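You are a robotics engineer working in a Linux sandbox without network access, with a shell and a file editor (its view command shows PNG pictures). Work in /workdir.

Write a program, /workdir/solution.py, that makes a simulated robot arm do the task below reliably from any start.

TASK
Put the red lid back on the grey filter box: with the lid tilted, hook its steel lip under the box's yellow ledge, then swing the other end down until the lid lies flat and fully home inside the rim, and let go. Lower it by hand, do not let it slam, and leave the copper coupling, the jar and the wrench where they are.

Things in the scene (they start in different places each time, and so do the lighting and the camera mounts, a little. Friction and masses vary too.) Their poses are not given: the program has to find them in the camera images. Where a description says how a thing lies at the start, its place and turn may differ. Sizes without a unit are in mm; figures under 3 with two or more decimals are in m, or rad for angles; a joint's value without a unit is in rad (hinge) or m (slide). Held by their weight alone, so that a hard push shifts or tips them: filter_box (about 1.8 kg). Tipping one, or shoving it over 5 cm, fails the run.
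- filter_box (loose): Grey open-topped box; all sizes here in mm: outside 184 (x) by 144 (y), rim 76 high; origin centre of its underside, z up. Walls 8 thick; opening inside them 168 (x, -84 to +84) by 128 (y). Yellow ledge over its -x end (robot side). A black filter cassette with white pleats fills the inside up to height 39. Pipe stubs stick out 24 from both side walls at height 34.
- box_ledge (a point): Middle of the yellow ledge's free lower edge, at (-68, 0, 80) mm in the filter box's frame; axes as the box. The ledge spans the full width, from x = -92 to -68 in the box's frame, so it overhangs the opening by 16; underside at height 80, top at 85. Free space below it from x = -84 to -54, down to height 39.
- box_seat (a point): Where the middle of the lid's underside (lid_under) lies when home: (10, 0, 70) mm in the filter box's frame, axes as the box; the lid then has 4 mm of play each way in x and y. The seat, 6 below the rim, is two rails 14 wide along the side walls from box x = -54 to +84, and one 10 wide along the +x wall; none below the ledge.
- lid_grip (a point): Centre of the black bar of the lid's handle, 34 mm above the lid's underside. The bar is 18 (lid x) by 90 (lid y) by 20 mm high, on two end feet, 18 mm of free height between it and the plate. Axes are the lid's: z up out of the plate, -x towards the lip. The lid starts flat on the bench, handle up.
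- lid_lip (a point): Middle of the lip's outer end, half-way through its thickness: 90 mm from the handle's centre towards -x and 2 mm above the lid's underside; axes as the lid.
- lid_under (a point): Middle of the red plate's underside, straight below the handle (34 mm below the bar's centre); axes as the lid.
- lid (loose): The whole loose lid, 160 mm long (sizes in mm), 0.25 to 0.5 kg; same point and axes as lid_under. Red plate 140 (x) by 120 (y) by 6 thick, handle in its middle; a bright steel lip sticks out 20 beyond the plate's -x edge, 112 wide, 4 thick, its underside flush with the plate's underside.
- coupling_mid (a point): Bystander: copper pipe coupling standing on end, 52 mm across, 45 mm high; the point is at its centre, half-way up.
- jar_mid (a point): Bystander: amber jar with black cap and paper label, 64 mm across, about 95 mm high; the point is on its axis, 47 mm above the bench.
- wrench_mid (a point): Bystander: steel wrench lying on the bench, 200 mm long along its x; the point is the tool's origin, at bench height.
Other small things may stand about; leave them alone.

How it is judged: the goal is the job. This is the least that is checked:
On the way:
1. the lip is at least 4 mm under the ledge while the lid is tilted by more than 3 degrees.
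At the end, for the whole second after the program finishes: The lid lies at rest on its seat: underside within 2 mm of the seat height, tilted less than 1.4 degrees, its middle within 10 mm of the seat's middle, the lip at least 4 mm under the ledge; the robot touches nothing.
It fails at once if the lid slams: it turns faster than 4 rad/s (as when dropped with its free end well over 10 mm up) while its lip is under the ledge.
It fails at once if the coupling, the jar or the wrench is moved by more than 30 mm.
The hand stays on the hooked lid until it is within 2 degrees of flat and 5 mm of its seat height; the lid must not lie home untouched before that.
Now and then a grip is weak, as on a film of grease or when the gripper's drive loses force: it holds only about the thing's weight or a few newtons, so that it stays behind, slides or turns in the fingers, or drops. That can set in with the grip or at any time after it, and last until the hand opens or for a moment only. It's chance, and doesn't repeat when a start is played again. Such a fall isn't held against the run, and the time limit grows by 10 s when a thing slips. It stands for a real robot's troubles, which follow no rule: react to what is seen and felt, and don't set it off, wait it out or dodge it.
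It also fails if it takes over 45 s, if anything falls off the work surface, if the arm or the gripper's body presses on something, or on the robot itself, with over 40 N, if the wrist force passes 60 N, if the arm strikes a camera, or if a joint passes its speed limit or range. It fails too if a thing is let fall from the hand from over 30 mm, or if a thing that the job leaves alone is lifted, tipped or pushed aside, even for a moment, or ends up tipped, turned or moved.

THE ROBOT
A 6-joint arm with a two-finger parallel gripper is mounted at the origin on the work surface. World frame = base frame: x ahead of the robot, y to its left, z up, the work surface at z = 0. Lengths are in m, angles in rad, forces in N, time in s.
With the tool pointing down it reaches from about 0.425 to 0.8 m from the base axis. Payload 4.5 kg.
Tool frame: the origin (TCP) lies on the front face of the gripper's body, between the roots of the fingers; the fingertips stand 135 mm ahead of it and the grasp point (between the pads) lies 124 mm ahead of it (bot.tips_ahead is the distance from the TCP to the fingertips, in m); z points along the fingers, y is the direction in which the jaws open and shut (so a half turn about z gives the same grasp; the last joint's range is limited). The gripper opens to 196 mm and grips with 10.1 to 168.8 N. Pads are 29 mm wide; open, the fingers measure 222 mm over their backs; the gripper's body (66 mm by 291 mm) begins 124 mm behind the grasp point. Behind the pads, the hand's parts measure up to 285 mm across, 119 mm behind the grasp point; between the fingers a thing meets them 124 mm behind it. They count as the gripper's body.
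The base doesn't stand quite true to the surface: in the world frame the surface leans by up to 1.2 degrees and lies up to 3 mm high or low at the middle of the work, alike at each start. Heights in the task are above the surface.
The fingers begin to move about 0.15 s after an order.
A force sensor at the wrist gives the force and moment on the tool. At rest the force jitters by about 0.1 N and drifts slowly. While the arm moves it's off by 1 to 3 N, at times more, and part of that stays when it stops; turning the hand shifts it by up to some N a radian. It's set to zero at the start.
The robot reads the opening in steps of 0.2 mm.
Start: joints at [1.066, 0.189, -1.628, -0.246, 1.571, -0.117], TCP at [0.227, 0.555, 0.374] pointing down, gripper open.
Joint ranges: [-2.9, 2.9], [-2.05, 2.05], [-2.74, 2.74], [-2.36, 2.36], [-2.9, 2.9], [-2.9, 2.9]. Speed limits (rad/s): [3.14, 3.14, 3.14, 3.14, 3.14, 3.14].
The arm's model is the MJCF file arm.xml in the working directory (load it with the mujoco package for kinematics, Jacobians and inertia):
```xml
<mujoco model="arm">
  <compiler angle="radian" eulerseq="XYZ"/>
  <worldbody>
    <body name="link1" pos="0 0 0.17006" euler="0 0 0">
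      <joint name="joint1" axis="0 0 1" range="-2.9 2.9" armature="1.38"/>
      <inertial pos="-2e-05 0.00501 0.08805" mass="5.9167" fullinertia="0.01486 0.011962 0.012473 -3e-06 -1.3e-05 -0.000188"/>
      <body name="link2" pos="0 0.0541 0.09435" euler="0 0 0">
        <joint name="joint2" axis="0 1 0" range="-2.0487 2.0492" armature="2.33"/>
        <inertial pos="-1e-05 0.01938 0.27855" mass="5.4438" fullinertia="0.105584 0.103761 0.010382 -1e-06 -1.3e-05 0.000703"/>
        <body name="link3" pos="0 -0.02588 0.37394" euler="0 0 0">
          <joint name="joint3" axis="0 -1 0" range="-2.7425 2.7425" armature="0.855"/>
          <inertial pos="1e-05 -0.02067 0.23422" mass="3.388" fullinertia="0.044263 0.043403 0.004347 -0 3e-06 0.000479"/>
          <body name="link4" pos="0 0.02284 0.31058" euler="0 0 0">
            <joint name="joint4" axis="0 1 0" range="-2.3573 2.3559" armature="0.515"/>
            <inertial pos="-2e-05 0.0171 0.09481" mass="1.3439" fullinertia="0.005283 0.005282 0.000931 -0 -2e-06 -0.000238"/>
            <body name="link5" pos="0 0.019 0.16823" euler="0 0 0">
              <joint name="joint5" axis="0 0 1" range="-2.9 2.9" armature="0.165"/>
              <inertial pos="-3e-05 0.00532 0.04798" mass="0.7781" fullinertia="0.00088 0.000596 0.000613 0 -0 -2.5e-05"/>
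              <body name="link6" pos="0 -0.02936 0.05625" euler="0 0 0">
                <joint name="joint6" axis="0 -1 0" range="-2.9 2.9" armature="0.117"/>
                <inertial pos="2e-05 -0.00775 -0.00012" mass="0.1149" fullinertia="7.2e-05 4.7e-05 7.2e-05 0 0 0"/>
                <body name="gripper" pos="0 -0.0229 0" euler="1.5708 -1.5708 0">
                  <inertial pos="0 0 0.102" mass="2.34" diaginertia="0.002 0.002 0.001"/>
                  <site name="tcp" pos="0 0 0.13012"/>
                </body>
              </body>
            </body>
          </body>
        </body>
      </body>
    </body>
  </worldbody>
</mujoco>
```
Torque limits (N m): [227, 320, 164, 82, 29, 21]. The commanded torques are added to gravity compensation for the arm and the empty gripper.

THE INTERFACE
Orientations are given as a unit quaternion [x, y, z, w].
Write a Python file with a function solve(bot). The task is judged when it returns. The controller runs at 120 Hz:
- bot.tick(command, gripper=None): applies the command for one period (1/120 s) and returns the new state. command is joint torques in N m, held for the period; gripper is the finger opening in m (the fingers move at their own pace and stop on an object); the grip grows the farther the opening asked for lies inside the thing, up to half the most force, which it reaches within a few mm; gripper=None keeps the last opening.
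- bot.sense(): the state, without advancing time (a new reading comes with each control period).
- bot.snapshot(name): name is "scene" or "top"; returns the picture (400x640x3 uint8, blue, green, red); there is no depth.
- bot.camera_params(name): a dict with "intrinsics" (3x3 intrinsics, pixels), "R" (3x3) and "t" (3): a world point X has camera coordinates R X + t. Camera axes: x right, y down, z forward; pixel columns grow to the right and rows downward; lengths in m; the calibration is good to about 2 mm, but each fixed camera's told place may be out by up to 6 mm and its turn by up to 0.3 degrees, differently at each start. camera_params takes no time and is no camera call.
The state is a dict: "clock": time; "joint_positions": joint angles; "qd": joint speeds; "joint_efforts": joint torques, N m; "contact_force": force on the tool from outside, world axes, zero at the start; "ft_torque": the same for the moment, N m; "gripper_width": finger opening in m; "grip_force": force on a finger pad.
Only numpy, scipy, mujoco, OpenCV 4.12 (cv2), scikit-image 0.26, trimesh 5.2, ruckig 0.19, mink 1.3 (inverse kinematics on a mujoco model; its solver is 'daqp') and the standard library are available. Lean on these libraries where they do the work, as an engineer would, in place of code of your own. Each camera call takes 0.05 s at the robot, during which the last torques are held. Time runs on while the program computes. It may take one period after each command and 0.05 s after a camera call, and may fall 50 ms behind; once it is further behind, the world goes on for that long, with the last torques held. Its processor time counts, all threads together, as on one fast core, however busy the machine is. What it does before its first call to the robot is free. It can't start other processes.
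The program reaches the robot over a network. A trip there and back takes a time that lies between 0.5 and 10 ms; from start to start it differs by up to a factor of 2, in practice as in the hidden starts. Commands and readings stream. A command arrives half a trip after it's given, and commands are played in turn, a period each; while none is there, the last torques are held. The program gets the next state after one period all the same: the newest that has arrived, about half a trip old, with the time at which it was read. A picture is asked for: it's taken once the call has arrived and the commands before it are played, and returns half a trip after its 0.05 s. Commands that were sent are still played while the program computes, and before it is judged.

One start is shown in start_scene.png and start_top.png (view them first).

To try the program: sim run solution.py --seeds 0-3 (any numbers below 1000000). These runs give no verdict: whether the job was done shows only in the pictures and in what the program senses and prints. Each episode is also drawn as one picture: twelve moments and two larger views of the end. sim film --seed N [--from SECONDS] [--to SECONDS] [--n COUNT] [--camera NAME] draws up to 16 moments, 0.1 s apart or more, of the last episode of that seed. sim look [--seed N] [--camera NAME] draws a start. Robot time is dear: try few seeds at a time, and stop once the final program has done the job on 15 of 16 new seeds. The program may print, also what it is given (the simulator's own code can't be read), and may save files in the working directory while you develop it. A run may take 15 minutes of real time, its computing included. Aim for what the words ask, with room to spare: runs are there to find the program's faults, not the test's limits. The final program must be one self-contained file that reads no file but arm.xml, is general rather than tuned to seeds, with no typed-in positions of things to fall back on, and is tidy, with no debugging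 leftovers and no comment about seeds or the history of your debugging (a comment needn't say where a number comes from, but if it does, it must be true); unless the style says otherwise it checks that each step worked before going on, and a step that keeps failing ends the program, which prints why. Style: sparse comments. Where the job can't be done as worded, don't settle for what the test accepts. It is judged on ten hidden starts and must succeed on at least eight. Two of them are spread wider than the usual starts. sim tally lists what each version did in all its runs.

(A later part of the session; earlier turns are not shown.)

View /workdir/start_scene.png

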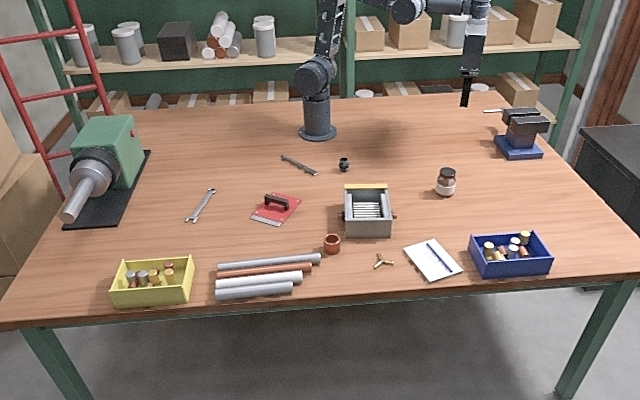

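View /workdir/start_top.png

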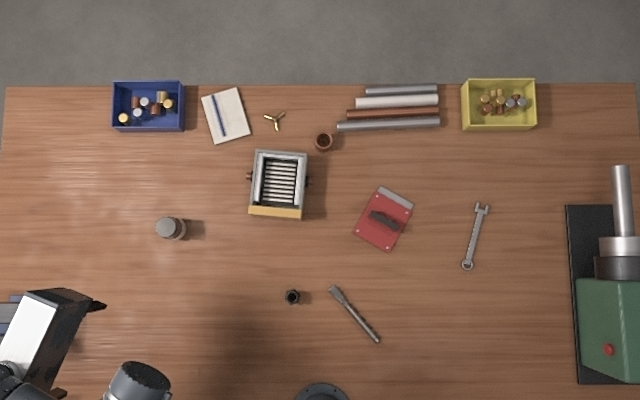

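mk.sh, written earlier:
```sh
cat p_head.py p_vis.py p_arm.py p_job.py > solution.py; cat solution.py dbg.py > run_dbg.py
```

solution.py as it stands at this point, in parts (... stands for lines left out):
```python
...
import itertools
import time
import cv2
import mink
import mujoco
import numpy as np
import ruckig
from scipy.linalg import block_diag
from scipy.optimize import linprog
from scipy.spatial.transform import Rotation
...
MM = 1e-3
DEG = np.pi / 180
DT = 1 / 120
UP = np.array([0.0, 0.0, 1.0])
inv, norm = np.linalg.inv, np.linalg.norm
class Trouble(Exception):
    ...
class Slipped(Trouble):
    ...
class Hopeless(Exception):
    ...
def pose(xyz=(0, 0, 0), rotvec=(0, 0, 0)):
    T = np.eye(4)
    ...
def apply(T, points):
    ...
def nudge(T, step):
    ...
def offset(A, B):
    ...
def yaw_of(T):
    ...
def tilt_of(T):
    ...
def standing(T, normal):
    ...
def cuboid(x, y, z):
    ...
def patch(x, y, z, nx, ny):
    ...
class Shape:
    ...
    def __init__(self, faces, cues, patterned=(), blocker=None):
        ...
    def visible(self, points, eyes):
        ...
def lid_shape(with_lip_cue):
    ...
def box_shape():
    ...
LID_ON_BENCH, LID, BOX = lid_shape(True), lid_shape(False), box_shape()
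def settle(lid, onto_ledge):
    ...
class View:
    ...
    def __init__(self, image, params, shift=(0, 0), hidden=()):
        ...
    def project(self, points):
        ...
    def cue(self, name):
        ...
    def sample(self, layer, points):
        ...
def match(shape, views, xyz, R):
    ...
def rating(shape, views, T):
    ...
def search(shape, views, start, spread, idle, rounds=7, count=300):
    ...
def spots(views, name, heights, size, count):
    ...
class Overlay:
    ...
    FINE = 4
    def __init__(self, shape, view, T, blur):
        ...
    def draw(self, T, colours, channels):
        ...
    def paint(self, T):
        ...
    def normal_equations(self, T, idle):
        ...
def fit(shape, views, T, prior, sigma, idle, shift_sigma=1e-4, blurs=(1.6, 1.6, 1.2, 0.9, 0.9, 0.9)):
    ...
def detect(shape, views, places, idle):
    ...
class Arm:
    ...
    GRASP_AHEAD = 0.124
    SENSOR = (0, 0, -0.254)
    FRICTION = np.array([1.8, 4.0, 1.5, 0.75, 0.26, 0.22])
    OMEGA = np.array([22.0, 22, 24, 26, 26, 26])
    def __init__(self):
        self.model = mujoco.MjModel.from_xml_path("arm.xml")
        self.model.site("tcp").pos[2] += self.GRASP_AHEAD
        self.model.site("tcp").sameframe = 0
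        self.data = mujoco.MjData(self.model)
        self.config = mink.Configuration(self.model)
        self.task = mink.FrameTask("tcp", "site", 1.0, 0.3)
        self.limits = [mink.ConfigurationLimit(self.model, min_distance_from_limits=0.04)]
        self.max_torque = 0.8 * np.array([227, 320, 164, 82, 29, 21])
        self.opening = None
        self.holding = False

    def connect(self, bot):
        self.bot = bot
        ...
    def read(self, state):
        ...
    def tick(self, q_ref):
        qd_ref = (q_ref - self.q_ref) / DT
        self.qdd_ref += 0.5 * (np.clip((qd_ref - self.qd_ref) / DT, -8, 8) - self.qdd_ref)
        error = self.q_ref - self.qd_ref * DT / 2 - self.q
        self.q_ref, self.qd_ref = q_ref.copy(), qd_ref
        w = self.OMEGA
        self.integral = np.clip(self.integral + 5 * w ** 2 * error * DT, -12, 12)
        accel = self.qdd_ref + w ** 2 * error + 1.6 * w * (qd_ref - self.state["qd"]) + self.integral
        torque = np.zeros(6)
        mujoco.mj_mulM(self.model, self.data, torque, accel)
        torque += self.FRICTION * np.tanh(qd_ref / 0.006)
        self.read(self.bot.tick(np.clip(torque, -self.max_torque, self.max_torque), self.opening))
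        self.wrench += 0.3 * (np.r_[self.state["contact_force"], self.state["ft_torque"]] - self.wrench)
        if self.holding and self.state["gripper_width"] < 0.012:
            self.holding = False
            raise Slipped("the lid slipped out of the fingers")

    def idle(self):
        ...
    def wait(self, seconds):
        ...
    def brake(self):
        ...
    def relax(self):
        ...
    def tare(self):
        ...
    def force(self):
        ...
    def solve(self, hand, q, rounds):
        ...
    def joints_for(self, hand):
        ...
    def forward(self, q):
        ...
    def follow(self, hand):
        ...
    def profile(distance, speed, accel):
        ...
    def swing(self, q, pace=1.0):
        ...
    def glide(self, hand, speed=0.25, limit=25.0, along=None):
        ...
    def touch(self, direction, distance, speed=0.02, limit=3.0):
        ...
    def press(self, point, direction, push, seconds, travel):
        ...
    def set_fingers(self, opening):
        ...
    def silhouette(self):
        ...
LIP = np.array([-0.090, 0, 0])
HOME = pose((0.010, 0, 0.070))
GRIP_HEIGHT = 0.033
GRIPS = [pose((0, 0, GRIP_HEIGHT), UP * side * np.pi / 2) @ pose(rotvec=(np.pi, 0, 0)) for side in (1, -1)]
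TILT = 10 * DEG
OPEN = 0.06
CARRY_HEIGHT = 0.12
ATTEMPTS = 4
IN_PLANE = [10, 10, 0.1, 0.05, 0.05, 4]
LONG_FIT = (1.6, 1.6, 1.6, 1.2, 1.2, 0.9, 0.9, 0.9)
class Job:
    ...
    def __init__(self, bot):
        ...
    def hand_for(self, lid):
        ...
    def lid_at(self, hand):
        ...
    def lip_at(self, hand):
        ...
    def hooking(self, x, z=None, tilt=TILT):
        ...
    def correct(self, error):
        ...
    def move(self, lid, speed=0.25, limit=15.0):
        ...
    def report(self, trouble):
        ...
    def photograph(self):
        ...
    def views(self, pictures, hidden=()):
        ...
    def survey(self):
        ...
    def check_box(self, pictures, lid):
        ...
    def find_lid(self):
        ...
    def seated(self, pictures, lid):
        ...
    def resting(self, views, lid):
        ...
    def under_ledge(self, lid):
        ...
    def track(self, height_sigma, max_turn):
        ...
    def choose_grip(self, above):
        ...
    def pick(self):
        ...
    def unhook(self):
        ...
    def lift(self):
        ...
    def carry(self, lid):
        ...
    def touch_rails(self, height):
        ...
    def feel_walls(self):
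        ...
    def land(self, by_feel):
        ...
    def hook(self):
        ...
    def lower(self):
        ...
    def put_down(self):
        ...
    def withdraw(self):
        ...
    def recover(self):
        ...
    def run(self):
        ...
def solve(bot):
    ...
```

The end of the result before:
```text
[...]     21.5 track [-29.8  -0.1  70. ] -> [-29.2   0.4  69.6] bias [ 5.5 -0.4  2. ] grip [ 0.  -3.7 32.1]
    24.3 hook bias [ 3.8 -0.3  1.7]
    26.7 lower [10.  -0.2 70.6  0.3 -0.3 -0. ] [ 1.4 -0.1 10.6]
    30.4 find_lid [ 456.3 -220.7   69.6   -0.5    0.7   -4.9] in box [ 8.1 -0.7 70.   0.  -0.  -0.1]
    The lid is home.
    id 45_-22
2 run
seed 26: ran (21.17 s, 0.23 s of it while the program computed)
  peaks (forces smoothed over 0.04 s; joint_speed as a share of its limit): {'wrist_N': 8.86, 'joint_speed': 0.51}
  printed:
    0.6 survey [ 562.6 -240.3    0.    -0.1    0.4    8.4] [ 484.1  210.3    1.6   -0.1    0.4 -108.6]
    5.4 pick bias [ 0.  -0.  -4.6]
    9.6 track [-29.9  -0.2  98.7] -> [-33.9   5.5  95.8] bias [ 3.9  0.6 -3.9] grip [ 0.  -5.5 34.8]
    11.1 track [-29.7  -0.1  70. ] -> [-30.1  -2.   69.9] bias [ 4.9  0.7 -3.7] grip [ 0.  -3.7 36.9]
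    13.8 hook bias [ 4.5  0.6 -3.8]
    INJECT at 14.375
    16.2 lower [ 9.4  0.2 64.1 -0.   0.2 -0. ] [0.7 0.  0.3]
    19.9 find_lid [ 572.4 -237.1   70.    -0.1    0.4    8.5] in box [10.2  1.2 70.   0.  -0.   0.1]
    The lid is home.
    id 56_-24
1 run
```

```bash
cd /workdir; python - <<'E'
s=open('p_arm.py').read()
s=s.replace('''        if self.holding and self.state["gripper_width"] < 0.012:
''','''        self.untouched = self.untouched + DT if self.state["grip_force"] < 0.5 else 0.0
        if self.holding and (self.state["gripper_width"] < 0.012 or self.untouched > 0.12):
''').replace("        self.holding = False\n\n    def connect","        self.holding = False\n        self.untouched = 0.0\n\n    def connect")
open('p_arm.py','w').write(s)
E
sh mk.sh; sh inj3.sh lower 0.55 1.0 26; sed -n '/^# ---.* arm/,$p' solution.py
```

```text
seed 26: ran (38.63 s, 0.26 s of it while the program computed)
  peaks (forces smoothed over 0.04 s; joint_speed as a share of its limit): {'wrist_N': 8.76, 'joint_speed': 0.51}
  printed:
    0.6 survey [ 562.6 -240.3    0.    -0.1    0.4    8.4] [ 484.1  210.3    1.6   -0.1    0.4 -108.6]
    5.4 pick bias [ 0.  -0.  -4.6]
    9.6 track [-29.9  -0.2  98.6] -> [-34.    5.5  95.6] bias [ 4.2  0.6 -3.8] grip [ 0.  -5.6 35. ]
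    11.1 track [-29.8  -0.   70. ] -> [-30.   -2.1  69.9] bias [ 4.9  0.7 -3.7] grip [ 0.  -3.6 36.9]
    13.8 hook bias [ 4.5  0.6 -3.8]
    INJECT at 14.3917
    14.7 lower [10.1 -0.5 75.2 -1.7  0.1 -0. ] [-0.3 -0.2  4.9]
    At 14.7 s: the lid slipped out of the fingers.
    18.8 find_lid [ 572.1 -237.    70.    -0.1    0.4    8.4] in box [10.   1.4 70.   0.  -0.   0. ]
    23.8 pick bias [ 4.5  0.6 -3.8]
    27.1 track [-30.   -0.3  98.6] -> [-29.8  -0.6  96.6] bias [ 4.3  0.6 -3.8] grip [ 0.   0.9 34.5]
    28.6 track [-29.8   0.   70. ] -> [-29.9   0.2  69.8] bias [ 4.9  0.7 -3.7] grip [ 0.   0.6 36.8]
    31.3 hook bias [ 4.6  0.7 -3.8]
    33.8 lower [ 9.9 -0.4 70.4  0.2 -0.   0. ] [ 0.   0.  13.1]
    37.3 find_lid [ 573.  -238.7   70.    -0.1    0.4    8.5] in box [10.7 -0.4 70.   0.  -0.   0.1]
    The lid is home.
    id 56_-24
1 run
# ---------------------------------------------------------------- arm

class Arm:
    """Computed-torque control. Hand poses are those of the grasp point."""
    GRASP_AHEAD = 0.124
    SENSOR = (0, 0, -0.254)
    FRICTION = np.array([1.8, 4.0, 1.5, 0.75, 0.26, 0.22])
    OMEGA = np.array([22.0, 22, 24, 26, 26, 26])

    def __init__(self):
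        self.model = mujoco.MjModel.from_xml_path("arm.xml")
        self.model.site("tcp").pos[2] += self.GRASP_AHEAD
        self.model.site("tcp").sameframe = 0
        self.data = mujoco.MjData(self.model)
        self.config = mink.Configuration(self.model)
        self.task = mink.FrameTask("tcp", "site", 1.0, 0.3)
        self.limits = [mink.ConfigurationLimit(self.model, min_distance_from_limits=0.04)]
        self.max_torque = 0.8 * np.array([227, 320, 164, 82, 29, 21])
        self.opening = None
        self.holding = False
        self.untouched = 0.0

    def connect(self, bot):
        self.bot = bot
        self.read(bot.sense())
        self.q_ref = self.q.copy()
        self.qd_ref, self.qdd_ref, self.integral = np.zeros((3, 6))
        self.target = self.hand
        self.wrench = np.zeros(6)
        self.zero = np.zeros(6)

    def read(self, state):
        self.state, self.q = state, np.array(state["joint_positions"])
        self.read_at = time.process_time()
        self.data.qpos[:], self.data.qvel[:] = self.q, state["qd"]
        mujoco.mj_forward(self.model, self.data)
        site = self.data.site("tcp")
        self.hand = pose(site.xpos)
        self.hand[:3, :3] = site.xmat.reshape(3, 3)

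    def tick(self, q_ref):
        qd_ref = (q_ref - self.q_ref) / DT
        self.qdd_ref += 0.5 * (np.clip((qd_ref - self.qd_ref) / DT, -8, 8) - self.qdd_ref)
        error = self.q_ref - self.qd_ref * DT / 2 - self.q
        self.q_ref, self.qd_ref = q_ref.copy(), qd_ref
        w = self.OMEGA
        self.integral = np.clip(self.integral + 5 * w ** 2 * error * DT, -12, 12)
        accel = self.qdd_ref + w ** 2 * error + 1.6 * w * (qd_ref - self.state["qd"]) + self.integral
        torque = np.zeros(6)
        mujoco.mj_mulM(self.model, self.data, torque, accel)
        torque += self.FRICTION * np.tanh(qd_ref / 0.006)
        self.read(self.bot.tick(np.clip(torque, -self.max_torque, self.max_torque), self.opening))
        self.wrench += 0.3 * (np.r_[self.state["contact_force"], self.state["ft_torque"]] - self.wrench)
        self.untouched = self.untouched + DT if self.state["grip_force"] < 0.5 else 0.0
        if self.holding and (self.state["gripper_width"] < 0.012 or self.untouched > 0.12):
            self.holding = False
            raise Slipped("the lid slipped out of the fingers")

    def idle(self):
        """Keeps the arm served during long computations."""
        if time.process_time() - self.read_at > 0.7 * DT:
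            self.tick(self.q_ref)

    def wait(self, seconds):
        for _ in range(round(seconds / DT)):
            self.tick(self.q_ref)

    def brake(self):
        speed = self.qd_ref
        for share in np.linspace(1, 0, int(np.abs(speed).max() / 6 / DT) + 2):
            self.tick(self.q_ref + share * speed * DT)
        self.target = self.forward(self.q_ref)

    def relax(self):
        """Stop pushing: take where the arm is as where it should be."""
        self.q_ref, self.target = self.q.copy(), self.hand.copy()
        self.qd_ref, self.qdd_ref = np.zeros((2, 6))

    def tare(self):
        self.wait(0.15)
        self.zero = self.wrench.copy()

    @property
    def force(self):
        return self.wrench[:3] - self.zero[:3]

    def solve(self, hand, q, rounds):
        self.config.update(q)
        self.task.set_target(mink.SE3.from_matrix(hand))
        for _ in range(rounds):
            step = mink.solve_ik(self.config, [self.task], 1.0, "daqp", damping=1e-6, limits=self.limits)
            self.config.integrate_inplace(step / max(1.0, np.abs(step).max() / 0.4), 1.0)
        return self.config.q

    def joints_for(self, hand):
        """Elbow-up joint angles for a hand pose, or None if it is out of reach."""
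        bearing = np.arctan2(hand[1, 3], hand[0, 3])
        q = np.array([bearing, 0.19, -1.63, -0.25, np.pi / 2, 0])
        down = self.forward(q)
        q[5] = np.clip(np.angle(np.exp(1j * (yaw_of(down) - yaw_of(hand)))), -2.8, 2.8)
        q = self.solve(hand, q, 8)
        return q if norm(self.task.compute_error(self.config)) < 1e-3 else None

    def forward(self, q):
        self.config.update(q)
        return self.config.get_transform_frame_to_world("tcp", "site").as_matrix()

    def follow(self, hand):
        self.target = hand
        self.tick(self.solve(hand, self.q_ref, 1))

    @staticmethod
    def profile(distance, speed, accel):
        """Jerk-limited rest-to-rest samples from 0 to 1, one per period."""
        distance = max(distance, 1e-6)
        given, plan = ruckig.InputParameter(1), ruckig.Trajectory(1)
        given.target_position = [distance]
        given.max_velocity, given.max_acceleration, given.max_jerk = [speed], [accel], [8 * accel]
        ruckig.Ruckig(1).calculate(given, plan)
        for t in np.arange(DT, plan.duration + DT, DT):
            yield plan.at_time(min(t, plan.duration))[0][0] / distance

    def swing(self, q, pace=1.0):
        start = self.q_ref
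        span = np.abs((q - start) * [1.6, 1.6, 1.3, 1, 1, 1]).max()
        for s in self.profile(span, 2.0 * pace, 4.0 * pace):
            self.tick(start + s * (q - start))
        self.target = self.forward(q)

    def glide(self, hand, speed=0.25, limit=25.0, along=None):
        """Move straight. Stops and returns True once the force (against along, if given) passes limit."""
        start = self.target
        step = offset(start, hand)
        for s in self.profile(max(norm(step[:3]), 0.2 * norm(step[3:])), speed, min(1.0, 12 * speed)):
            self.follow(nudge(start, s * step))
            if (norm(self.force) if along is None else -self.force @ along) > limit:
                self.relax()
                return True
        return False

    def touch(self, direction, distance, speed=0.02, limit=3.0):
        """Feel along a direction; returns the hand's pose at first contact, or None."""
        self.tare()
        if not self.glide(nudge(self.target, np.r_[direction * distance, 0, 0, 0]), speed, limit, direction):
            return None
        return self.hand.copy()

    def press(self, point, direction, push, seconds, travel):
        """Push along a direction, giving way to other forces and to moments about the point."""
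        start, speed = self.target, np.zeros(6)
        for _ in range(round(seconds / DT)):
            force = self.force
            moment = self.wrench[3:] - self.zero[3:] + np.cross(apply(self.hand, self.SENSOR) - point, force)
            moment -= (moment @ direction) * direction
            turn = np.clip(0.05 * moment, -0.04, 0.04)
            within = (self.target[:3, 3] - start[:3, 3]) @ direction < travel
            shift = np.clip(1.2 * MM * (force + within * push * direction), -0.01, 0.01)
            speed += 0.15 * (np.r_[shift + np.cross(turn, self.target[:3, 3] - point), turn] - speed)
            self.follow(nudge(self.target, DT * speed))

    def set_fingers(self, opening):
        """Order an opening and wait until the fingers have reached it or grip something."""
        self.opening = opening
        for _ in range(round(1.2 / DT)):
            self.tick(self.q_ref)
            if abs(self.state["gripper_width"] - opening) < 3 * MM or not opening and self.state["grip_force"] > 60:
                break

    def silhouette(self):
        """Convex point sets that enclose the fingers, the gripper and the links."""
        half = self.state["gripper_width"] / MM / 2 + 18
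        parts = [cuboid((-18, 18), (-half, half), (-125, 13)), cuboid((-35, 35), (-148, 148), (-220, -115))]
        parts = [apply(self.hand, np.vstack(part)) for part in parts]
        ball = np.vstack([np.eye(3), -np.eye(3), list(itertools.product((-0.6, 0.6), repeat=3))])
        chain = np.vstack([self.data.xpos[3], self.data.xipos[3], self.data.xpos[4], self.data.xipos[4:]])
        radii = [0.08, 0.065, 0.06, 0.044, 0.042, 0.042]
        return parts + [np.vstack([a + r * ball, b + r * ball]) for a, b, r in zip(chain, chain[1:], radii)]


# ---------------------------------------------------------------- the job

LIP = np.array([-0.090, 0, 0])
HOME = pose((0.010, 0, 0.070))
GRIP_HEIGHT = 0.033
GRIPS = [pose((0, 0, GRIP_HEIGHT), UP * side * np.pi / 2) @ pose(rotvec=(np.pi, 0, 0)) for side in (1, -1)]
TILT = 10 * DEG
OPEN = 0.06
CARRY_HEIGHT = 0.12
ATTEMPTS = 4
IN_PLANE = [10, 10, 0.1, 0.05, 0.05, 4]
LONG_FIT = (1.6, 1.6, 1.6, 1.2, 1.2, 0.9, 0.9, 0.9)


class Job:
    """Poses are kept as the cameras see them; bias takes them to where the arm finds them."""

    def __init__(self, bot):
        self.bot, self.arm = bot, Arm()
        self.arm.connect(bot)
        self.parked = self.arm.q_ref
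        self.cameras = {name: bot.camera_params(name) for name in ("top", "scene")}
        self.shifts = np.zeros((2, 2))
        self.bias = np.zeros(3)
        self.grip = GRIPS[0]
        self.box = self.lid = self.bench = self.grip_width = None

    def hand_for(self, lid):
        return pose(self.bias) @ lid @ self.grip

    def lid_at(self, hand):
        return pose(-self.bias) @ hand @ inv(self.grip)

    def lip_at(self, hand):
        """The lower edge of the lip's end, in mm in the box's frame."""
        return apply(inv(self.box) @ self.lid_at(hand), LIP) / MM

    def hooking(self, x, z=None, tilt=TILT):
        """Lid pose with its lip at (x, z) mm in the box; by default the underside just clears the rails' ends."""
        z = 72.5 + (x + 54) * np.tan(tilt) if z is None else z
        return self.box @ pose((x * MM, 0, z * MM), (0, -tilt, 0)) @ pose(-LIP)

    def correct(self, error):
        """The held lid is this far from where it was thought. The jaws centre it, so the rest lies in the grip."""
        axes = self.lid_at(self.arm.hand)[:3, :3]
        x, y, z = error @ axes
        self.bias -= x * axes[:, 0]
        self.grip = pose((0, -y, -z)) @ self.grip
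        closed_further = self.grip_width - self.arm.state["gripper_width"]
        if self.grip[2, 3] > GRIP_HEIGHT + 12 * MM or closed_further > 0.35 * MM:
            raise Slipped("the handle has slid to the fingertips")

    def move(self, lid, speed=0.25, limit=15.0):
        if self.arm.glide(self.hand_for(lid), speed, limit):
            raise Trouble("the hand or the lid ran into something")

    def report(self, trouble):
        print(f"At {self.arm.state['clock']:.1f} s: {trouble}.")

    # ------------------------------------------------------------ looking

    def photograph(self):
        return [self.bot.snapshot(name) for name in self.cameras]

    def views(self, pictures, hidden=()):
        hidden = [part - self.bias for part in self.arm.silhouette()] + list(hidden)
        views = [View(*given, hidden) for given in zip(pictures, self.cameras.values(), self.shifts)]
        self.arm.idle()
        return views

    def survey(self):
        """Find the box and the lid, both standing on the bench."""
        idle, views = self.arm.idle, self.views(self.photograph())
        score, box = detect(BOX, views, spots(views, "grey", [0.06], 0.05, 5), idle)
        if score < 0.35:
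            raise Trouble("the box was not found")
        box = fit(BOX, views, box, pose([*box[:2, 3], 0], UP * yaw_of(box)), [20, 20, 3, 0.8, 0.8, 6], idle,
                  shift_sigma=1.5, blurs=LONG_FIT)
        score, lid = detect(LID_ON_BENCH, views, spots(views, "red", [0.006], 0.045, 3), idle)
        if score < 0.45:
            raise Trouble("the lid was not found")
        lid = fit(LID, views, lid, lid, [20, 20, 10, 0.8, 0.8, 6], idle)
        normal = (box[:3, 2] + lid[:3, 2]) / 2
        self.shifts = np.array([view.shift for view in views])
        self.box, self.lid = standing(box, normal), standing(lid, normal)
        self.bench = max(box[2, 3], lid[2, 3])

    def check_box(self, pictures, lid):
        """Follow the box if it has been shoved."""
        views = self.views(pictures, [apply(lid @ np.diag([1.08, 1.08, 1, 1]), LID.faces.reshape(-1, 3))])
        box = fit(BOX, views, self.box, self.box, [10, 10, 0.01, 0.01, 0.01, 4], self.arm.idle, blurs=(1.6, 1.2, 0.9))
        step = offset(self.box, box)
        if norm(step[:3]) > 2 * MM or norm(step[3:]) > 1.5 * DEG:
            box = search(BOX, views, box, [0.004, 0.004, 0, 0, 0, 0.04], self.arm.idle, rounds=3)[1]
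            self.box = fit(BOX, views, box, self.box, [20, 20, 0.01, 0.01, 0.01, 8], self.arm.idle)

    def find_lid(self):
        """Find the lid, tilted or not, after it has left the hand at self.lid. Returns whether it lies home."""
        idle, pictures = self.arm.idle, self.photograph()
        views = self.views(pictures)
        spot = next(spots(views, "red", np.arange(0.006, 0.1, 0.02), 0.04, 1))
        starts = [pose(spot, UP * (yaw_of(self.lid) + turn)) for turn in (0, -0.7, 0.7)]
        found = [search(LID, views, start, [0.012, 0.012, 0.012, 0.3, 0.3, 0.3], idle, 9, 500) for start in starts]
        score, lid = max(found, key=lambda f: f[0])
        if score < 0.3:
            raise Trouble("the lid was not found")
        self.check_box(pictures, lid)
        if norm(lid[:2, 3] - self.box[:2, 3]) > 0.2:
            lid = max(lid, lid @ pose(rotvec=UP * np.pi), key=lambda T: rating(LID_ON_BENCH, views, T))
        else:
            # Against the box the cameras judge height and tilt poorly, so try the poses in which it can rest.
            seated = self.seated(pictures, lid)
            if seated is not None and rating(LID, views, seated) > 0.8 * score:
                self.lid = seated
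                return True
            resting = self.resting(views, lid)
            if rating(LID, views, resting) > 0.85 * score:
                self.lid = resting
                return False
        self.lid = fit(LID, views, lid, lid, [15, 15, 15, 10, 10, 10], idle, blurs=LONG_FIT)
        return False

    def seated(self, pictures, lid):
        """The best pose flat on the seat, or None if that is not inside the rim."""
        home = self.box @ HOME
        relative = inv(home) @ lid
        if norm(relative[:2, 3]) > 0.02:
            return None
        ledge = apply(self.box, np.vstack(cuboid((-92, -66), (-72, 72), (79, 86))))
        lid = home @ pose([*relative[:2, 3], 0], UP * yaw_of(relative))
        lid = fit(LID, self.views(pictures, [ledge]), lid, lid, IN_PLANE, self.arm.idle)
        relative = inv(home) @ lid
        return lid if np.abs(relative[:2, 3]).max() < 5.5 * MM and abs(yaw_of(relative)) < 4 * DEG else None

    def resting(self, views, lid):
        """The best pose lying on the box or leaning against it."""
        x, y, z = apply(inv(self.box) @ self.lid, LIP) / MM
        onto_ledge = z > 82 and (x < -55 or abs(y) > 15)
        for _ in range(2):
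            lid = self.box @ settle(inv(self.box) @ lid, onto_ledge)
            lid = fit(LID, views, lid, lid, IN_PLANE, self.arm.idle, blurs=(1.6, 1.2, 0.9))
        return self.box @ settle(inv(self.box) @ lid, onto_ledge)

    def under_ledge(self, lid):
        x, y, z = apply(inv(self.box) @ lid, LIP) / MM
        return -95 < x < -58 and abs(y) < 30 and 45 < z < 80

    def track(self, height_sigma, max_turn):
        """Measure where the held lid is."""
        self.arm.wait(0.1)
        views, expected = self.views(self.photograph()), self.lid_at(self.arm.hand)
        lid = search(LID, views, expected, [0.006, 0.006, height_sigma * MM, 0.08, 0, 0], self.arm.idle, 5)[1]
        lid = fit(LID, views, lid, expected, [12, 12, height_sigma, 6, 0.3, 0.3], self.arm.idle)
        step = offset(expected, lid)
        self.correct(step[:3])
        if norm(step[3:]) > 3.5 * DEG:
            self.grip = pose(rotvec=-step[3:] @ expected[:3, :3]) @ self.grip
        if norm(step[3:]) > max_turn:
            raise Slipped("the lid has turned in the fingers")

    # ------------------------------------------------------------ steps

    def choose_grip(self, above):
        """Of the two ways round, the one that turns the wrist least; returns the joints above the lid."""
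        options = []
        for self.grip in GRIPS:
            first, last = (self.arm.joints_for(self.hand_for(lid)) for lid in (above, self.hooking(-30, 125)))
            if first is not None and last is not None:
                cost = 2 * abs(first[5] - last[5]) + abs(first[5] - self.arm.q[5])
                options.append((cost + 20 * (max(abs(first[5]), abs(last[5])) > 2.75), self.grip, first))
        if not options:
            raise Hopeless("the lid or the box is out of reach")
        _, self.grip, q = min(options, key=lambda option: option[0])
        return q

    def pick(self):
        arm, normal = self.arm, self.lid[:3, 2]
        if tilt_of(self.lid) > 50 * DEG:
            raise Hopeless("the lid lies too steeply to be taken by its handle")
        arm.opening = OPEN
        arm.swing(self.choose_grip(self.lid @ pose((0, 0, 0.1))))
        arm.tare()
        self.move(self.lid @ pose((0, 0, 0.035)), 0.3)
        early = arm.glide(self.hand_for(self.lid @ pose((0, 0, -0.004))), 0.07, 6, normal)
        contact = arm.hand if early else arm.touch(-normal, 0.035)
        if contact is None or (inv(self.lid) @ self.lid_at(contact))[2, 3] > 0.008:
            raise Trouble("the fingertips did not find the lid's plate")
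        tips = apply(contact, (0, 0, self.bot.tips_ahead - arm.GRASP_AHEAD))
        error = normal * (apply(inv(self.lid), tips - self.bias)[2] - 0.006)
        if self.lid[2, 3] < self.bench + 0.01:
            self.bias += error
        else:
            self.lid = pose(error) @ self.lid
        arm.glide(self.hand_for(self.lid), 0.1)
        arm.set_fingers(0.0)
        arm.wait(0.1)
        if abs(arm.state["gripper_width"] - 0.018) > 0.003 or arm.state["grip_force"] < 40:
            raise Trouble("no firm grip on the handle")
        arm.holding, self.grip_width = True, arm.state["gripper_width"]

    def unhook(self):
        """If the lip is under the ledge, tilt the lid about the rails' ends and draw it out."""
        lid = self.lid_at(self.arm.target)
        if self.under_ledge(lid):
            x, y, z = self.lip_at(self.arm.target)
            slope = (inv(self.box) @ lid)[2, 0]
            above_rails = z - (x + 54) * slope - 70
            shift = pose(self.box[:3, :3] @ [0, y * MM, (above_rails - 0.5) * MM])
            self.move(shift @ self.hooking(x + 1), 0.06, 25)
            self.move(shift @ self.hooking(-45), 0.08, 25)

    def lift(self):
        self.unhook()
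        lid = self.lid_at(self.arm.target)
        rise = CARRY_HEIGHT + self.bench - apply(lid, LID.faces)[..., 2].min()
        self.move(pose(UP * max(rise, 0)) @ lid, limit=25)

    def carry(self, lid):
        q = self.arm.joints_for(self.hand_for(lid))
        if q is None:
            raise Hopeless("the place for the lid is out of reach")
        self.arm.swing(q, 0.8)
        self.arm.tare()

    def touch_rails(self, height):
        self.move(self.hooking(-30, height), 0.1)
        contact = self.arm.touch(-self.box[:3, 2], 0.025, limit=2.0)
        if contact is None:
            raise Trouble("the lip did not find the rails")
        self.correct(self.box[:3, 2] * (70 - self.lip_at(contact)[2]) * MM)

    def feel_walls(self):
        """With the lip just off the rails, find the middle between the side walls by touch."""
        middle, walls = pose(UP * MM) @ self.arm.target, []
        for side in (1, -1):
            self.arm.glide(middle, 0.05)
            contact = self.arm.touch(side * self.box[:3, 1], 0.016, 0.015, 2.0)
            if contact is None:
                raise Trouble("the lid did not meet a side wall")
            walls.append(self.lip_at(contact)[1])
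        self.correct(-self.box[:3, 1] * np.mean(walls) * MM)

    def land(self, by_feel):
        """Set the tilted lid's lip on the rails, midway between the side walls."""
        self.move(self.hooking(-30, 98), 0.15)
        self.track(2.0, 10 * DEG)
        for _ in range(3):
            self.touch_rails(83)
            self.track(0.7, 5 * DEG)
            _, y, z = self.lip_at(self.arm.hand)
            if abs(y) < 2.5 and abs(z - 70) < 2.5:
                self.correct(self.box[:3, 2] * (70 - z) * MM)
                break
        else:
            raise Trouble("the lip would not settle between the walls")
        if by_feel:
            self.feel_walls()
            self.touch_rails(74)

    def hook(self):
        """Slide the lip under the ledge until it meets the end wall."""
        self.move(self.hooking(-32), 0.08)
        self.arm.tare()
        self.move(self.hooking(-76), 0.06, 5)
        contact = self.arm.touch(-self.hooking(-76)[:3, 0], 0.014, 0.012, 2.0)
        if contact is None:
            raise Trouble("the lip did not meet the wall under the ledge")
        self.correct(self.box[:3, 0] * (-83.5 - self.lip_at(contact)[0]) * MM)
        self.move(self.hooking(-80.5), 0.04)

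    def lower(self):
        """Swing the free end down inside the rim and press the lid onto its seat."""
        arm, up = self.arm, self.box[:3, 2]
        self.move(self.hooking(-80.5, tilt=0), 0.04, 7)
        arm.tare()
        arm.press(apply(pose(self.bias) @ self.box, HOME[:3, 3]), -up, 9.0, 1.2, 0.008)
        lid = inv(self.box) @ self.lid_at(arm.hand)
        if tilt_of(lid) > 2 * DEG or lid[2, 3] > 0.0725:
            raise Trouble("the lid did not go down onto its seat")

    def put_down(self):
        """Set a badly held lid down where it is, unhooked if that is on the box."""
        arm = self.arm
        self.unhook()
        x, y, _ = self.lip_at(arm.target)
        if -60 < x < 0 and abs(y) < 30:
            arm.glide(self.hand_for(self.hooking(-35, 90, 3 * DEG)), 0.1, 15)
        arm.touch(-UP, arm.target[2, 3] - self.bench - 0.015, 0.035, 2.0)

    def withdraw(self):
        """Let go and clear the cameras' view."""
        arm = self.arm
        self.lid = self.lid_at(arm.hand)
        arm.holding = False
        arm.set_fingers(OPEN)
        arm.glide(arm.target @ pose((0, 0, -0.04)) if tilt_of(self.lid) > 15 * DEG else arm.target)
        arm.glide(pose(UP * max(0.18 - arm.target[2, 3], 0.04)) @ arm.target, 0.35)
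        arm.swing(np.r_[self.parked[:5], arm.q_ref[5]])
        arm.wait(0.1)

    def recover(self):
        self.arm.brake()
        if self.arm.holding:
            try:
                self.put_down()
            except Trouble as trouble:
                self.report(trouble)
                if self.arm.holding:
                    raise Hopeless("the lid is stuck") from trouble
                self.arm.brake()
        self.withdraw()

    def run(self):
        seen = jammed = False
        for _ in range(ATTEMPTS):
            released = True
            try:
                if self.box is None:
                    self.survey()
                elif not seen:
                    self.find_lid()
                seen = released = False
                self.pick()
                self.lift()
                self.carry(self.hooking(-30, 125))
                self.land(by_feel=jammed)
                self.hook()
                self.lower()
                self.withdraw()
                seen = released = True
                if self.find_lid():
                    return
                raise Trouble("the lid does not lie home")
            except Trouble as trouble:
                self.report(trouble)
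                jammed |= self.arm.holding and not isinstance(trouble, Slipped)
                if not released:
                    self.recover()
        raise Hopeless(f"{ATTEMPTS} attempts failed")


def solve(bot):
    job = Job(bot)
    try:
        job.run()
        print("The lid is home.")
    except Hopeless as reason:
        print(f"Giving up: {reason}.")
```

```bash
cd /workdir; python - <<'E'
s=open('p_job.py').read()
def rep(a,b):
    global s
    assert a in s,a
    s=s.replace(a,b)
rep('''        self.arm.brake()
        if self.arm.holding:
            try:
                self.put_down()
            except Trouble as trouble:
                self.report(trouble)
                if self.arm.holding:
                    raise Hopeless("the lid is stuck") from trouble
                self.arm.brake()
''','''        try:
            self.arm.brake()
            if self.arm.holding:
                self.put_down()
        except Trouble as trouble:
            self.report(trouble)
            if self.arm.holding:
                raise Hopeless("the lid is stuck") from trouble
            self.arm.brake()
''')
rep('''        arm.set_fingers(0.0)
        arm.wait(0.1)
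        if abs(arm.state["gripper_width"] - 0.018) > 0.003 or arm.state["grip_force"] < 40:
            raise Trouble("no firm grip on the handle")
        arm.holding, self.grip_width = True, arm.state["gripper_width"]
''','''        if not self.close():
            arm.set_fingers(0.035)
            if not self.close():
                raise Trouble("no firm grip on the handle")

    def close(self):
        arm = self.arm
        arm.set_fingers(0.0)
        arm.wait(0.1)
        self.grip_width = arm.state["gripper_width"]
        arm.holding = abs(self.grip_width - BAR_WIDTH) < 3 * MM and arm.state["grip_force"] > 40
        return arm.holding
''')
rep('''        arm.glide(arm.target @ pose((0, 0, -0.04)) if tilt_of(self.lid) > 15 * DEG else arm.target)
''','''        if tilt_of(self.lid) > 15 * DEG:
            arm.glide(arm.target @ pose((0, 0, -0.04)))
''')
rep('''        for self.grip in GRIPS:
            first, last = (self.arm.joints_for(self.hand_for(lid)) for lid in (above, self.hooking(-30, 125)))
''','''        for grip in GRIPS:
            first, last = (self.arm.joints_for(pose(self.bias) @ lid @ grip)
                           for lid in (above, self.hooking(LANDING, 125)))
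''')
rep("> 2.75), self.grip, first)","> 2.75), grip, first)")
s=s.replace("hooking(-30,","hooking(LANDING,").replace("hooking(-32)","hooking(LANDING - 2)").replace("hooking(-35,","hooking(LANDING - 5,")
rep('''    def carry(self, lid):
        q = self.arm.joints_for(self.hand_for(lid))
        if q is None:
            raise Hopeless("the place for the lid is out of reach")''','''    def carry(self):
        q = self.arm.joints_for(self.hand_for(self.hooking(LANDING, 125)))
        if q is None:
            raise Hopeless("the box is out of reach")''')
rep("self.carry(self.hooking(LANDING, 125))","self.carry()")
rep("GRIP_HEIGHT = 0.033\n","BAR_WIDTH = 0.018\nGRIP_HEIGHT = 0.033\n")
rep("OPEN = 0.06\n","LANDING = -30  # where the lip first touches the rails, mm along the box\nOPEN = 0.06\n")
rep('''        print(f"Giving up: {reason}.")
''','''        print(f"Giving up: {reason}.")
    bot.tick(np.zeros(6))
''')
rep('''    def pick(self):
''','''    def pick(self):
        """Straddle the bar, feel for the plate to learn its height, and grip."""
''')
open('p_job.py','w').write(s)
s=open('p_arm.py').read()
rep("    SENSOR = (0, 0, -0.254)\n","    SENSOR = (0, 0, -0.254)  # the flange, in the hand's frame\n")
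rep("0.26, 0.22])\n","0.26, 0.22])  # fed forward, N m\n")
open('p_arm.py','w').write(s)
E
sh mk.sh; python -m pyflakes solution.py 2>/dev/null; awk 'length>120' solution.py; sim run solution.py --seeds 100-107 | grep -v drawn
```

```bash
cd /workdir; sim run solution.py --seeds 108-115 | grep -v drawn; ls -t pics | head -16
```

```text
seed 100: ran (20.75 s, 0.3 s of it while the program computed)
  peaks (forces smoothed over 0.04 s; joint_speed as a share of its limit): {'wrist_N': 10.17, 'joint_speed': 0.51}
  printed:
    The lid is home.
seed 101: ran (20.01 s, 0.3 s of it while the program computed)
  peaks (forces smoothed over 0.04 s; joint_speed as a share of its limit): {'wrist_N': 8.76, 'joint_speed': 0.44}
  printed:
    The lid is home.
seed 102: ran (21.32 s, 0.29 s of it while the program computed)
  peaks (forces smoothed over 0.04 s; joint_speed as a share of its limit): {'wrist_N': 7.41, 'joint_speed': 0.51}
  printed:
    The lid is home.
seed 103: ran (20.89 s, 0.23 s of it while the program computed)
  peaks (forces smoothed over 0.04 s; joint_speed as a share of its limit): {'wrist_N': 9.03, 'joint_speed': 0.51}
  printed:
    The lid is home.
seed 104: ran (19.91 s, 0.26 s of it while the program computed)
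  peaks (forces smoothed over 0.04 s; joint_speed as a share of its limit): {'wrist_N': 8.48, 'joint_speed': 0.4}
  printed:
    The lid is home.
seed 105: ran (19.91 s, 0.22 s of it while the program computed)
  peaks (forces smoothed over 0.04 s; joint_speed as a share of its limit): {'wrist_N': 9.83, 'joint_speed': 0.51}
  printed:
    The lid is home.
seed 106: ran (19.88 s, 0.22 s of it while the program computed)
  peaks (forces smoothed over 0.04 s; joint_speed as a share of its limit): {'wrist_N': 8.4, 'joint_speed': 0.4}
  printed:
    The lid is home.
seed 107: ran (20.76 s, 0.23 s of it while the program computed)
  peaks (forces smoothed over 0.04 s; joint_speed as a share of its limit): {'wrist_N': 9.91, 'joint_speed': 0.51}
  printed:
    The lid is home.
8 run
```

```text
seed 108: ran (19.47 s, 0.31 s of it while the program computed)
  peaks (forces smoothed over 0.04 s; joint_speed as a share of its limit): {'wrist_N': 8.01, 'joint_speed': 0.59}
  printed:
    The lid is home.
seed 109: ran (20.47 s, 0.29 s of it while the program computed)
  peaks (forces smoothed over 0.04 s; joint_speed as a share of its limit): {'wrist_N': 9.57, 'joint_speed': 0.51}
  printed:
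    The lid is home.
seed 110: ran (21.01 s, 0.32 s of it while the program computed)
  peaks (forces smoothed over 0.04 s; joint_speed as a share of its limit): {'wrist_N': 7.3, 'joint_speed': 0.51}
  printed:
    The lid is home.
seed 111: ran (21.45 s, 0.28 s of it while the program computed)
  peaks (forces smoothed over 0.04 s; joint_speed as a share of its limit): {'wrist_N': 6.89, 'joint_speed': 0.51}
  printed:
    The lid is home.
seed 112: ran (19.73 s, 0.27 s of it while the program computed)
  peaks (forces smoothed over 0.04 s; joint_speed as a share of its limit): {'wrist_N': 9.55, 'joint_speed': 0.59}
  printed:
    The lid is home.
seed 113: ran (20.63 s, 0.21 s of it while the program computed)
  peaks (forces smoothed over 0.04 s; joint_speed as a share of its limit): {'wrist_N': 7.44, 'joint_speed': 0.51}
  printed:
    The lid is home.
seed 114: ran (20.63 s, 0.23 s of it while the program computed)
  peaks (forces smoothed over 0.04 s; joint_speed as a share of its limit): {'wrist_N': 7.55, 'joint_speed': 0.51}
  printed:
    The lid is home.
seed 115: ran (20.45 s, 0.25 s of it while the program computed)
  peaks (forces smoothed over 0.04 s; joint_speed as a share of its limit): {'wrist_N': 9.85, 'joint_speed': 0.4}
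  printed:
    The lid is home.
8 run
film_57_115.png
film_57_114.png
film_57_113.png
film_57_112.png
film_57_111.png
film_57_110.png
film_57_109.png
film_57_108.png
film_49_107.png
film_49_106.png
film_49_105.png
film_49_104.png
film_49_103.png
film_49_102.png
film_49_101.png
film_49_100.png
```

```bash
cd /workdir; python - <<'E'
import cv2,glob,numpy as np
T=[];Dm=[]
for s in range(100,116):
    im=cv2.imread(glob.glob(f'pics/film_*_{s}.png')[0])
    t=cv2.resize(im[675+130:675+340,130:480],None,fx=1.3,fy=1.3,interpolation=cv2.INTER_CUBIC);cv2.putText(t,str(s),(4,16),0,.6,(0,255,255));T.append(t)
    a,b=im[60:180,:300],im[510:630,900:]
    Dm.append(cv2.resize(np.clip(cv2.absdiff(cv2.blur(a,(2,2)),cv2.blur(b,(2,2))).astype(int)*4,0,255).astype(np.uint8),None,fx=1.5,fy=1.5))
g=lambda L:np.vstack([np.hstack(L[i:i+4]) for i in range(0,16,4)])
cv2.imwrite('o.png',g(T));cv2.imwrite('o2.png',g(Dm))
E
sim tally | tail -25
```

View /workdir/o.png

View /workdir/o2.png

```text
versions 1-6: 27 runs
version 7, run_inj.py: 1 runs, on seeds 16; peak wrist force 6 N, highest fall 6 mm, largest shift of a thing to be left alone 0 mm
version 8, run_inj.py: 1 runs, on seeds 17; peak wrist force 8 N, highest fall 44 mm, largest shift of a thing to be left alone 0 mm
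version 9, run_inj.py: 1 runs, on seeds 18; peak wrist force 9 N, highest fall 28 mm, largest shift of a thing to be left alone 0 mm
version 10, run_inj.py: 3 runs, on seeds 20-22; peak wrist force 8 N, highest fall 95 mm, largest shift of a thing to be left alone 0 mm
version 11, run_inj.py: 1 runs, on seeds 16; peak wrist force 6 N, highest fall 8 mm, largest shift of a thing to be left alone 0 mm
version 12, run_inj.py: 1 runs, on seeds 23; peak wrist force 7 N, highest fall 2 mm, largest shift of a thing to be left alone 0 mm
version 13, run_inj.py: 1 runs, on seeds 16; peak wrist force 10 N, highest fall 6 mm, largest shift of a thing to be left alone 0 mm
version 14, run_inj.py: 1 runs, on seeds 23; peak wrist force 9 N, highest fall 2 mm, largest shift of a thing to be left alone 0 mm
version 15, run_inj.py: 2 runs, on seeds 24-25; peak wrist force 14 N, highest fall 47 mm, largest shift of a thing to be left alone 0 mm
version 16, run_inj.py: 1 runs, on seeds 26; peak wrist force 9 N, highest fall 1 mm, largest shift of a thing to be left alone 0 mm
version 17, run_inj.py: 1 runs, on seeds 26; peak wrist force 9 N, highest fall 1 mm, largest shift of a thing to be left alone 0 mm
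version 18, solution.py as it stands: 16 runs, on seeds 100-115; peak wrist force 10 N, highest fall 0 mm, largest shift of a thing to be left alone 0 mm
```

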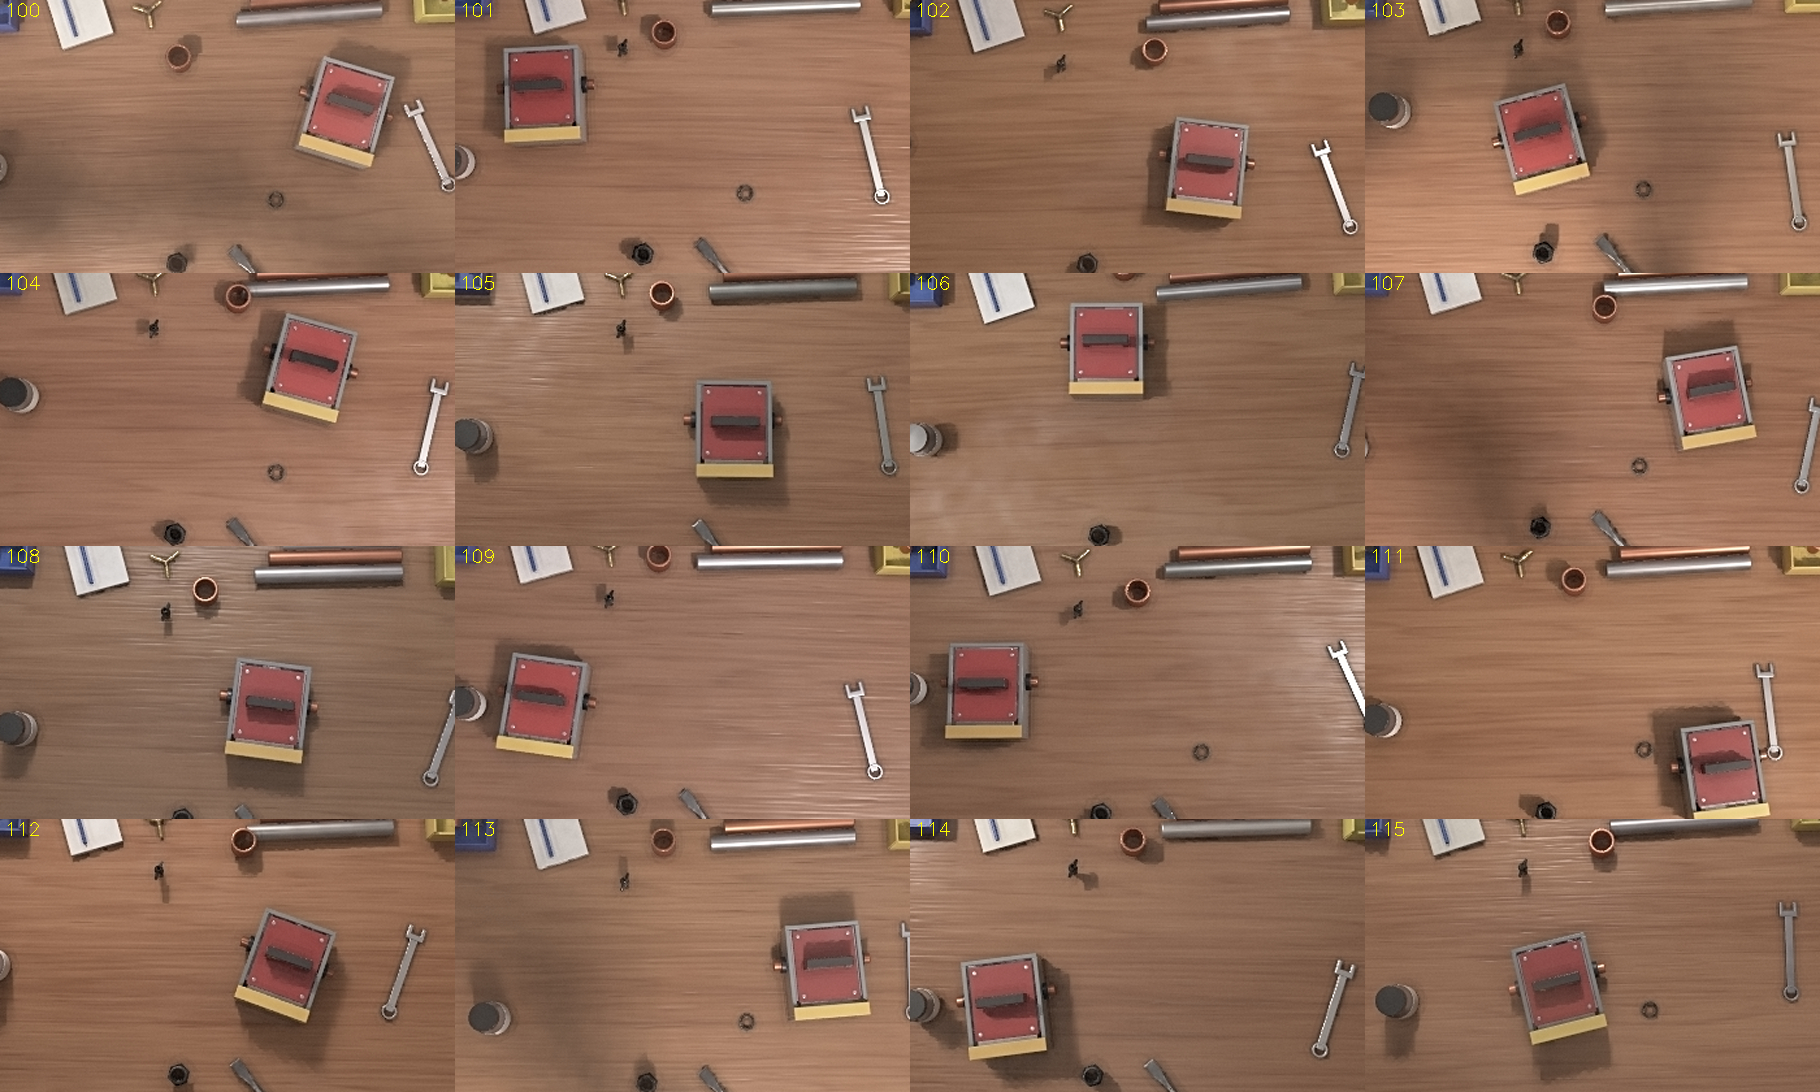

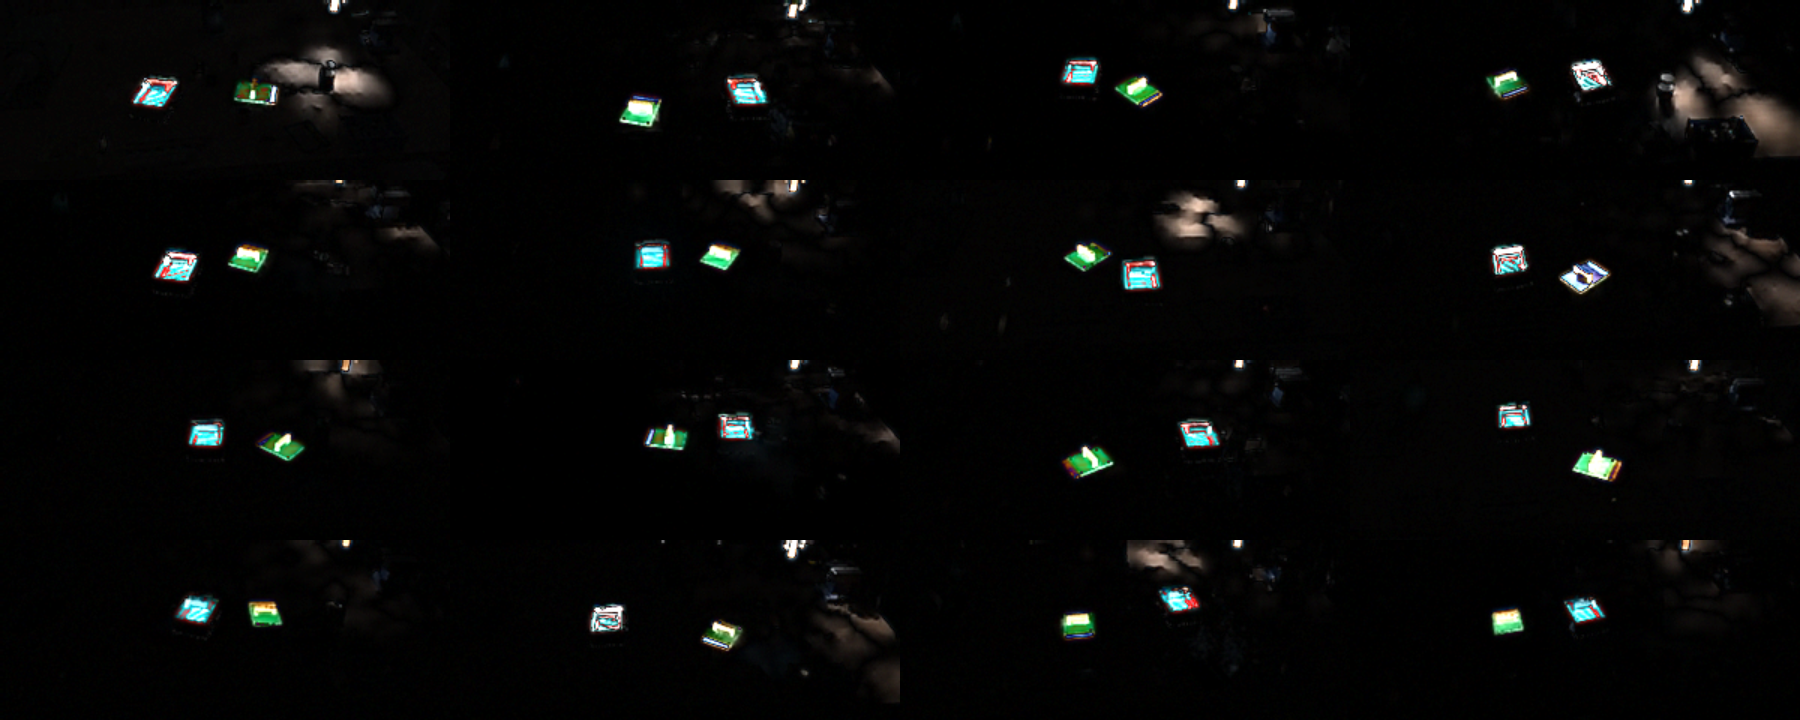

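```bash
cd /workdir; grep -n -i "seed\|debug\|pickle\|open(\|print(" solution.py; wc -l solution.py; python - <<'E'
exec(open('solution.py').read())
j=Job.__new__(Job); j.arm=Arm(); j.bias=np.zeros(3); j.grip=GRIPS[0]
for r in (.38,.40,.42,.45,.7,.75,.8):
    ok=[]
    for yaw in(-.7,0,.7):
        j.box=pose((r,0,0),UP*yaw)
        ok.append(all(j.arm.joints_for(j.hand_for(p)) is not None for p in (j.hooking(-30,125),j.hooking(-30,68),j.hooking(-88),j.hooking(-80.5,tilt=0))))
    print(r,ok,[j.arm.joints_for(j.hand_for(pose((r,0,z)))) is not None for z in(-.02,.12)])
E
mkdir -p dev; mv p_*.py t*.py v?.py r1.py cap.py dbg.py run_*.py replay.py show.py pl.py fr.py *.sh data old o*.png m_*.png z.png dev/; ls; sim tally | tail -1
```

```text
586:        print(f"At {self.arm.state['clock']:.1f} s: {trouble}.")
884:        print("The lid is home.")
886:        print(f"Giving up: {reason}.")
887 solution.py
0.38 [True, False, True] [False, True]
0.4 [True, False, True] [True, True]
0.42 [True, True, True] [True, True]
0.45 [True, True, True] [True, True]
0.7 [True, True, True] [True, True]
0.75 [True, True, True] [True, True]
0.8 [True, True, True] [True, True]
arm.xml
dev
pics
solution.py
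start_scene.png
start_top.png
version 18, solution.py as it stands: 16 runs, on seeds 100-115; peak wrist force 10 N, highest fall 0 mm, largest shift of a thing to be left alone 0 mm
```

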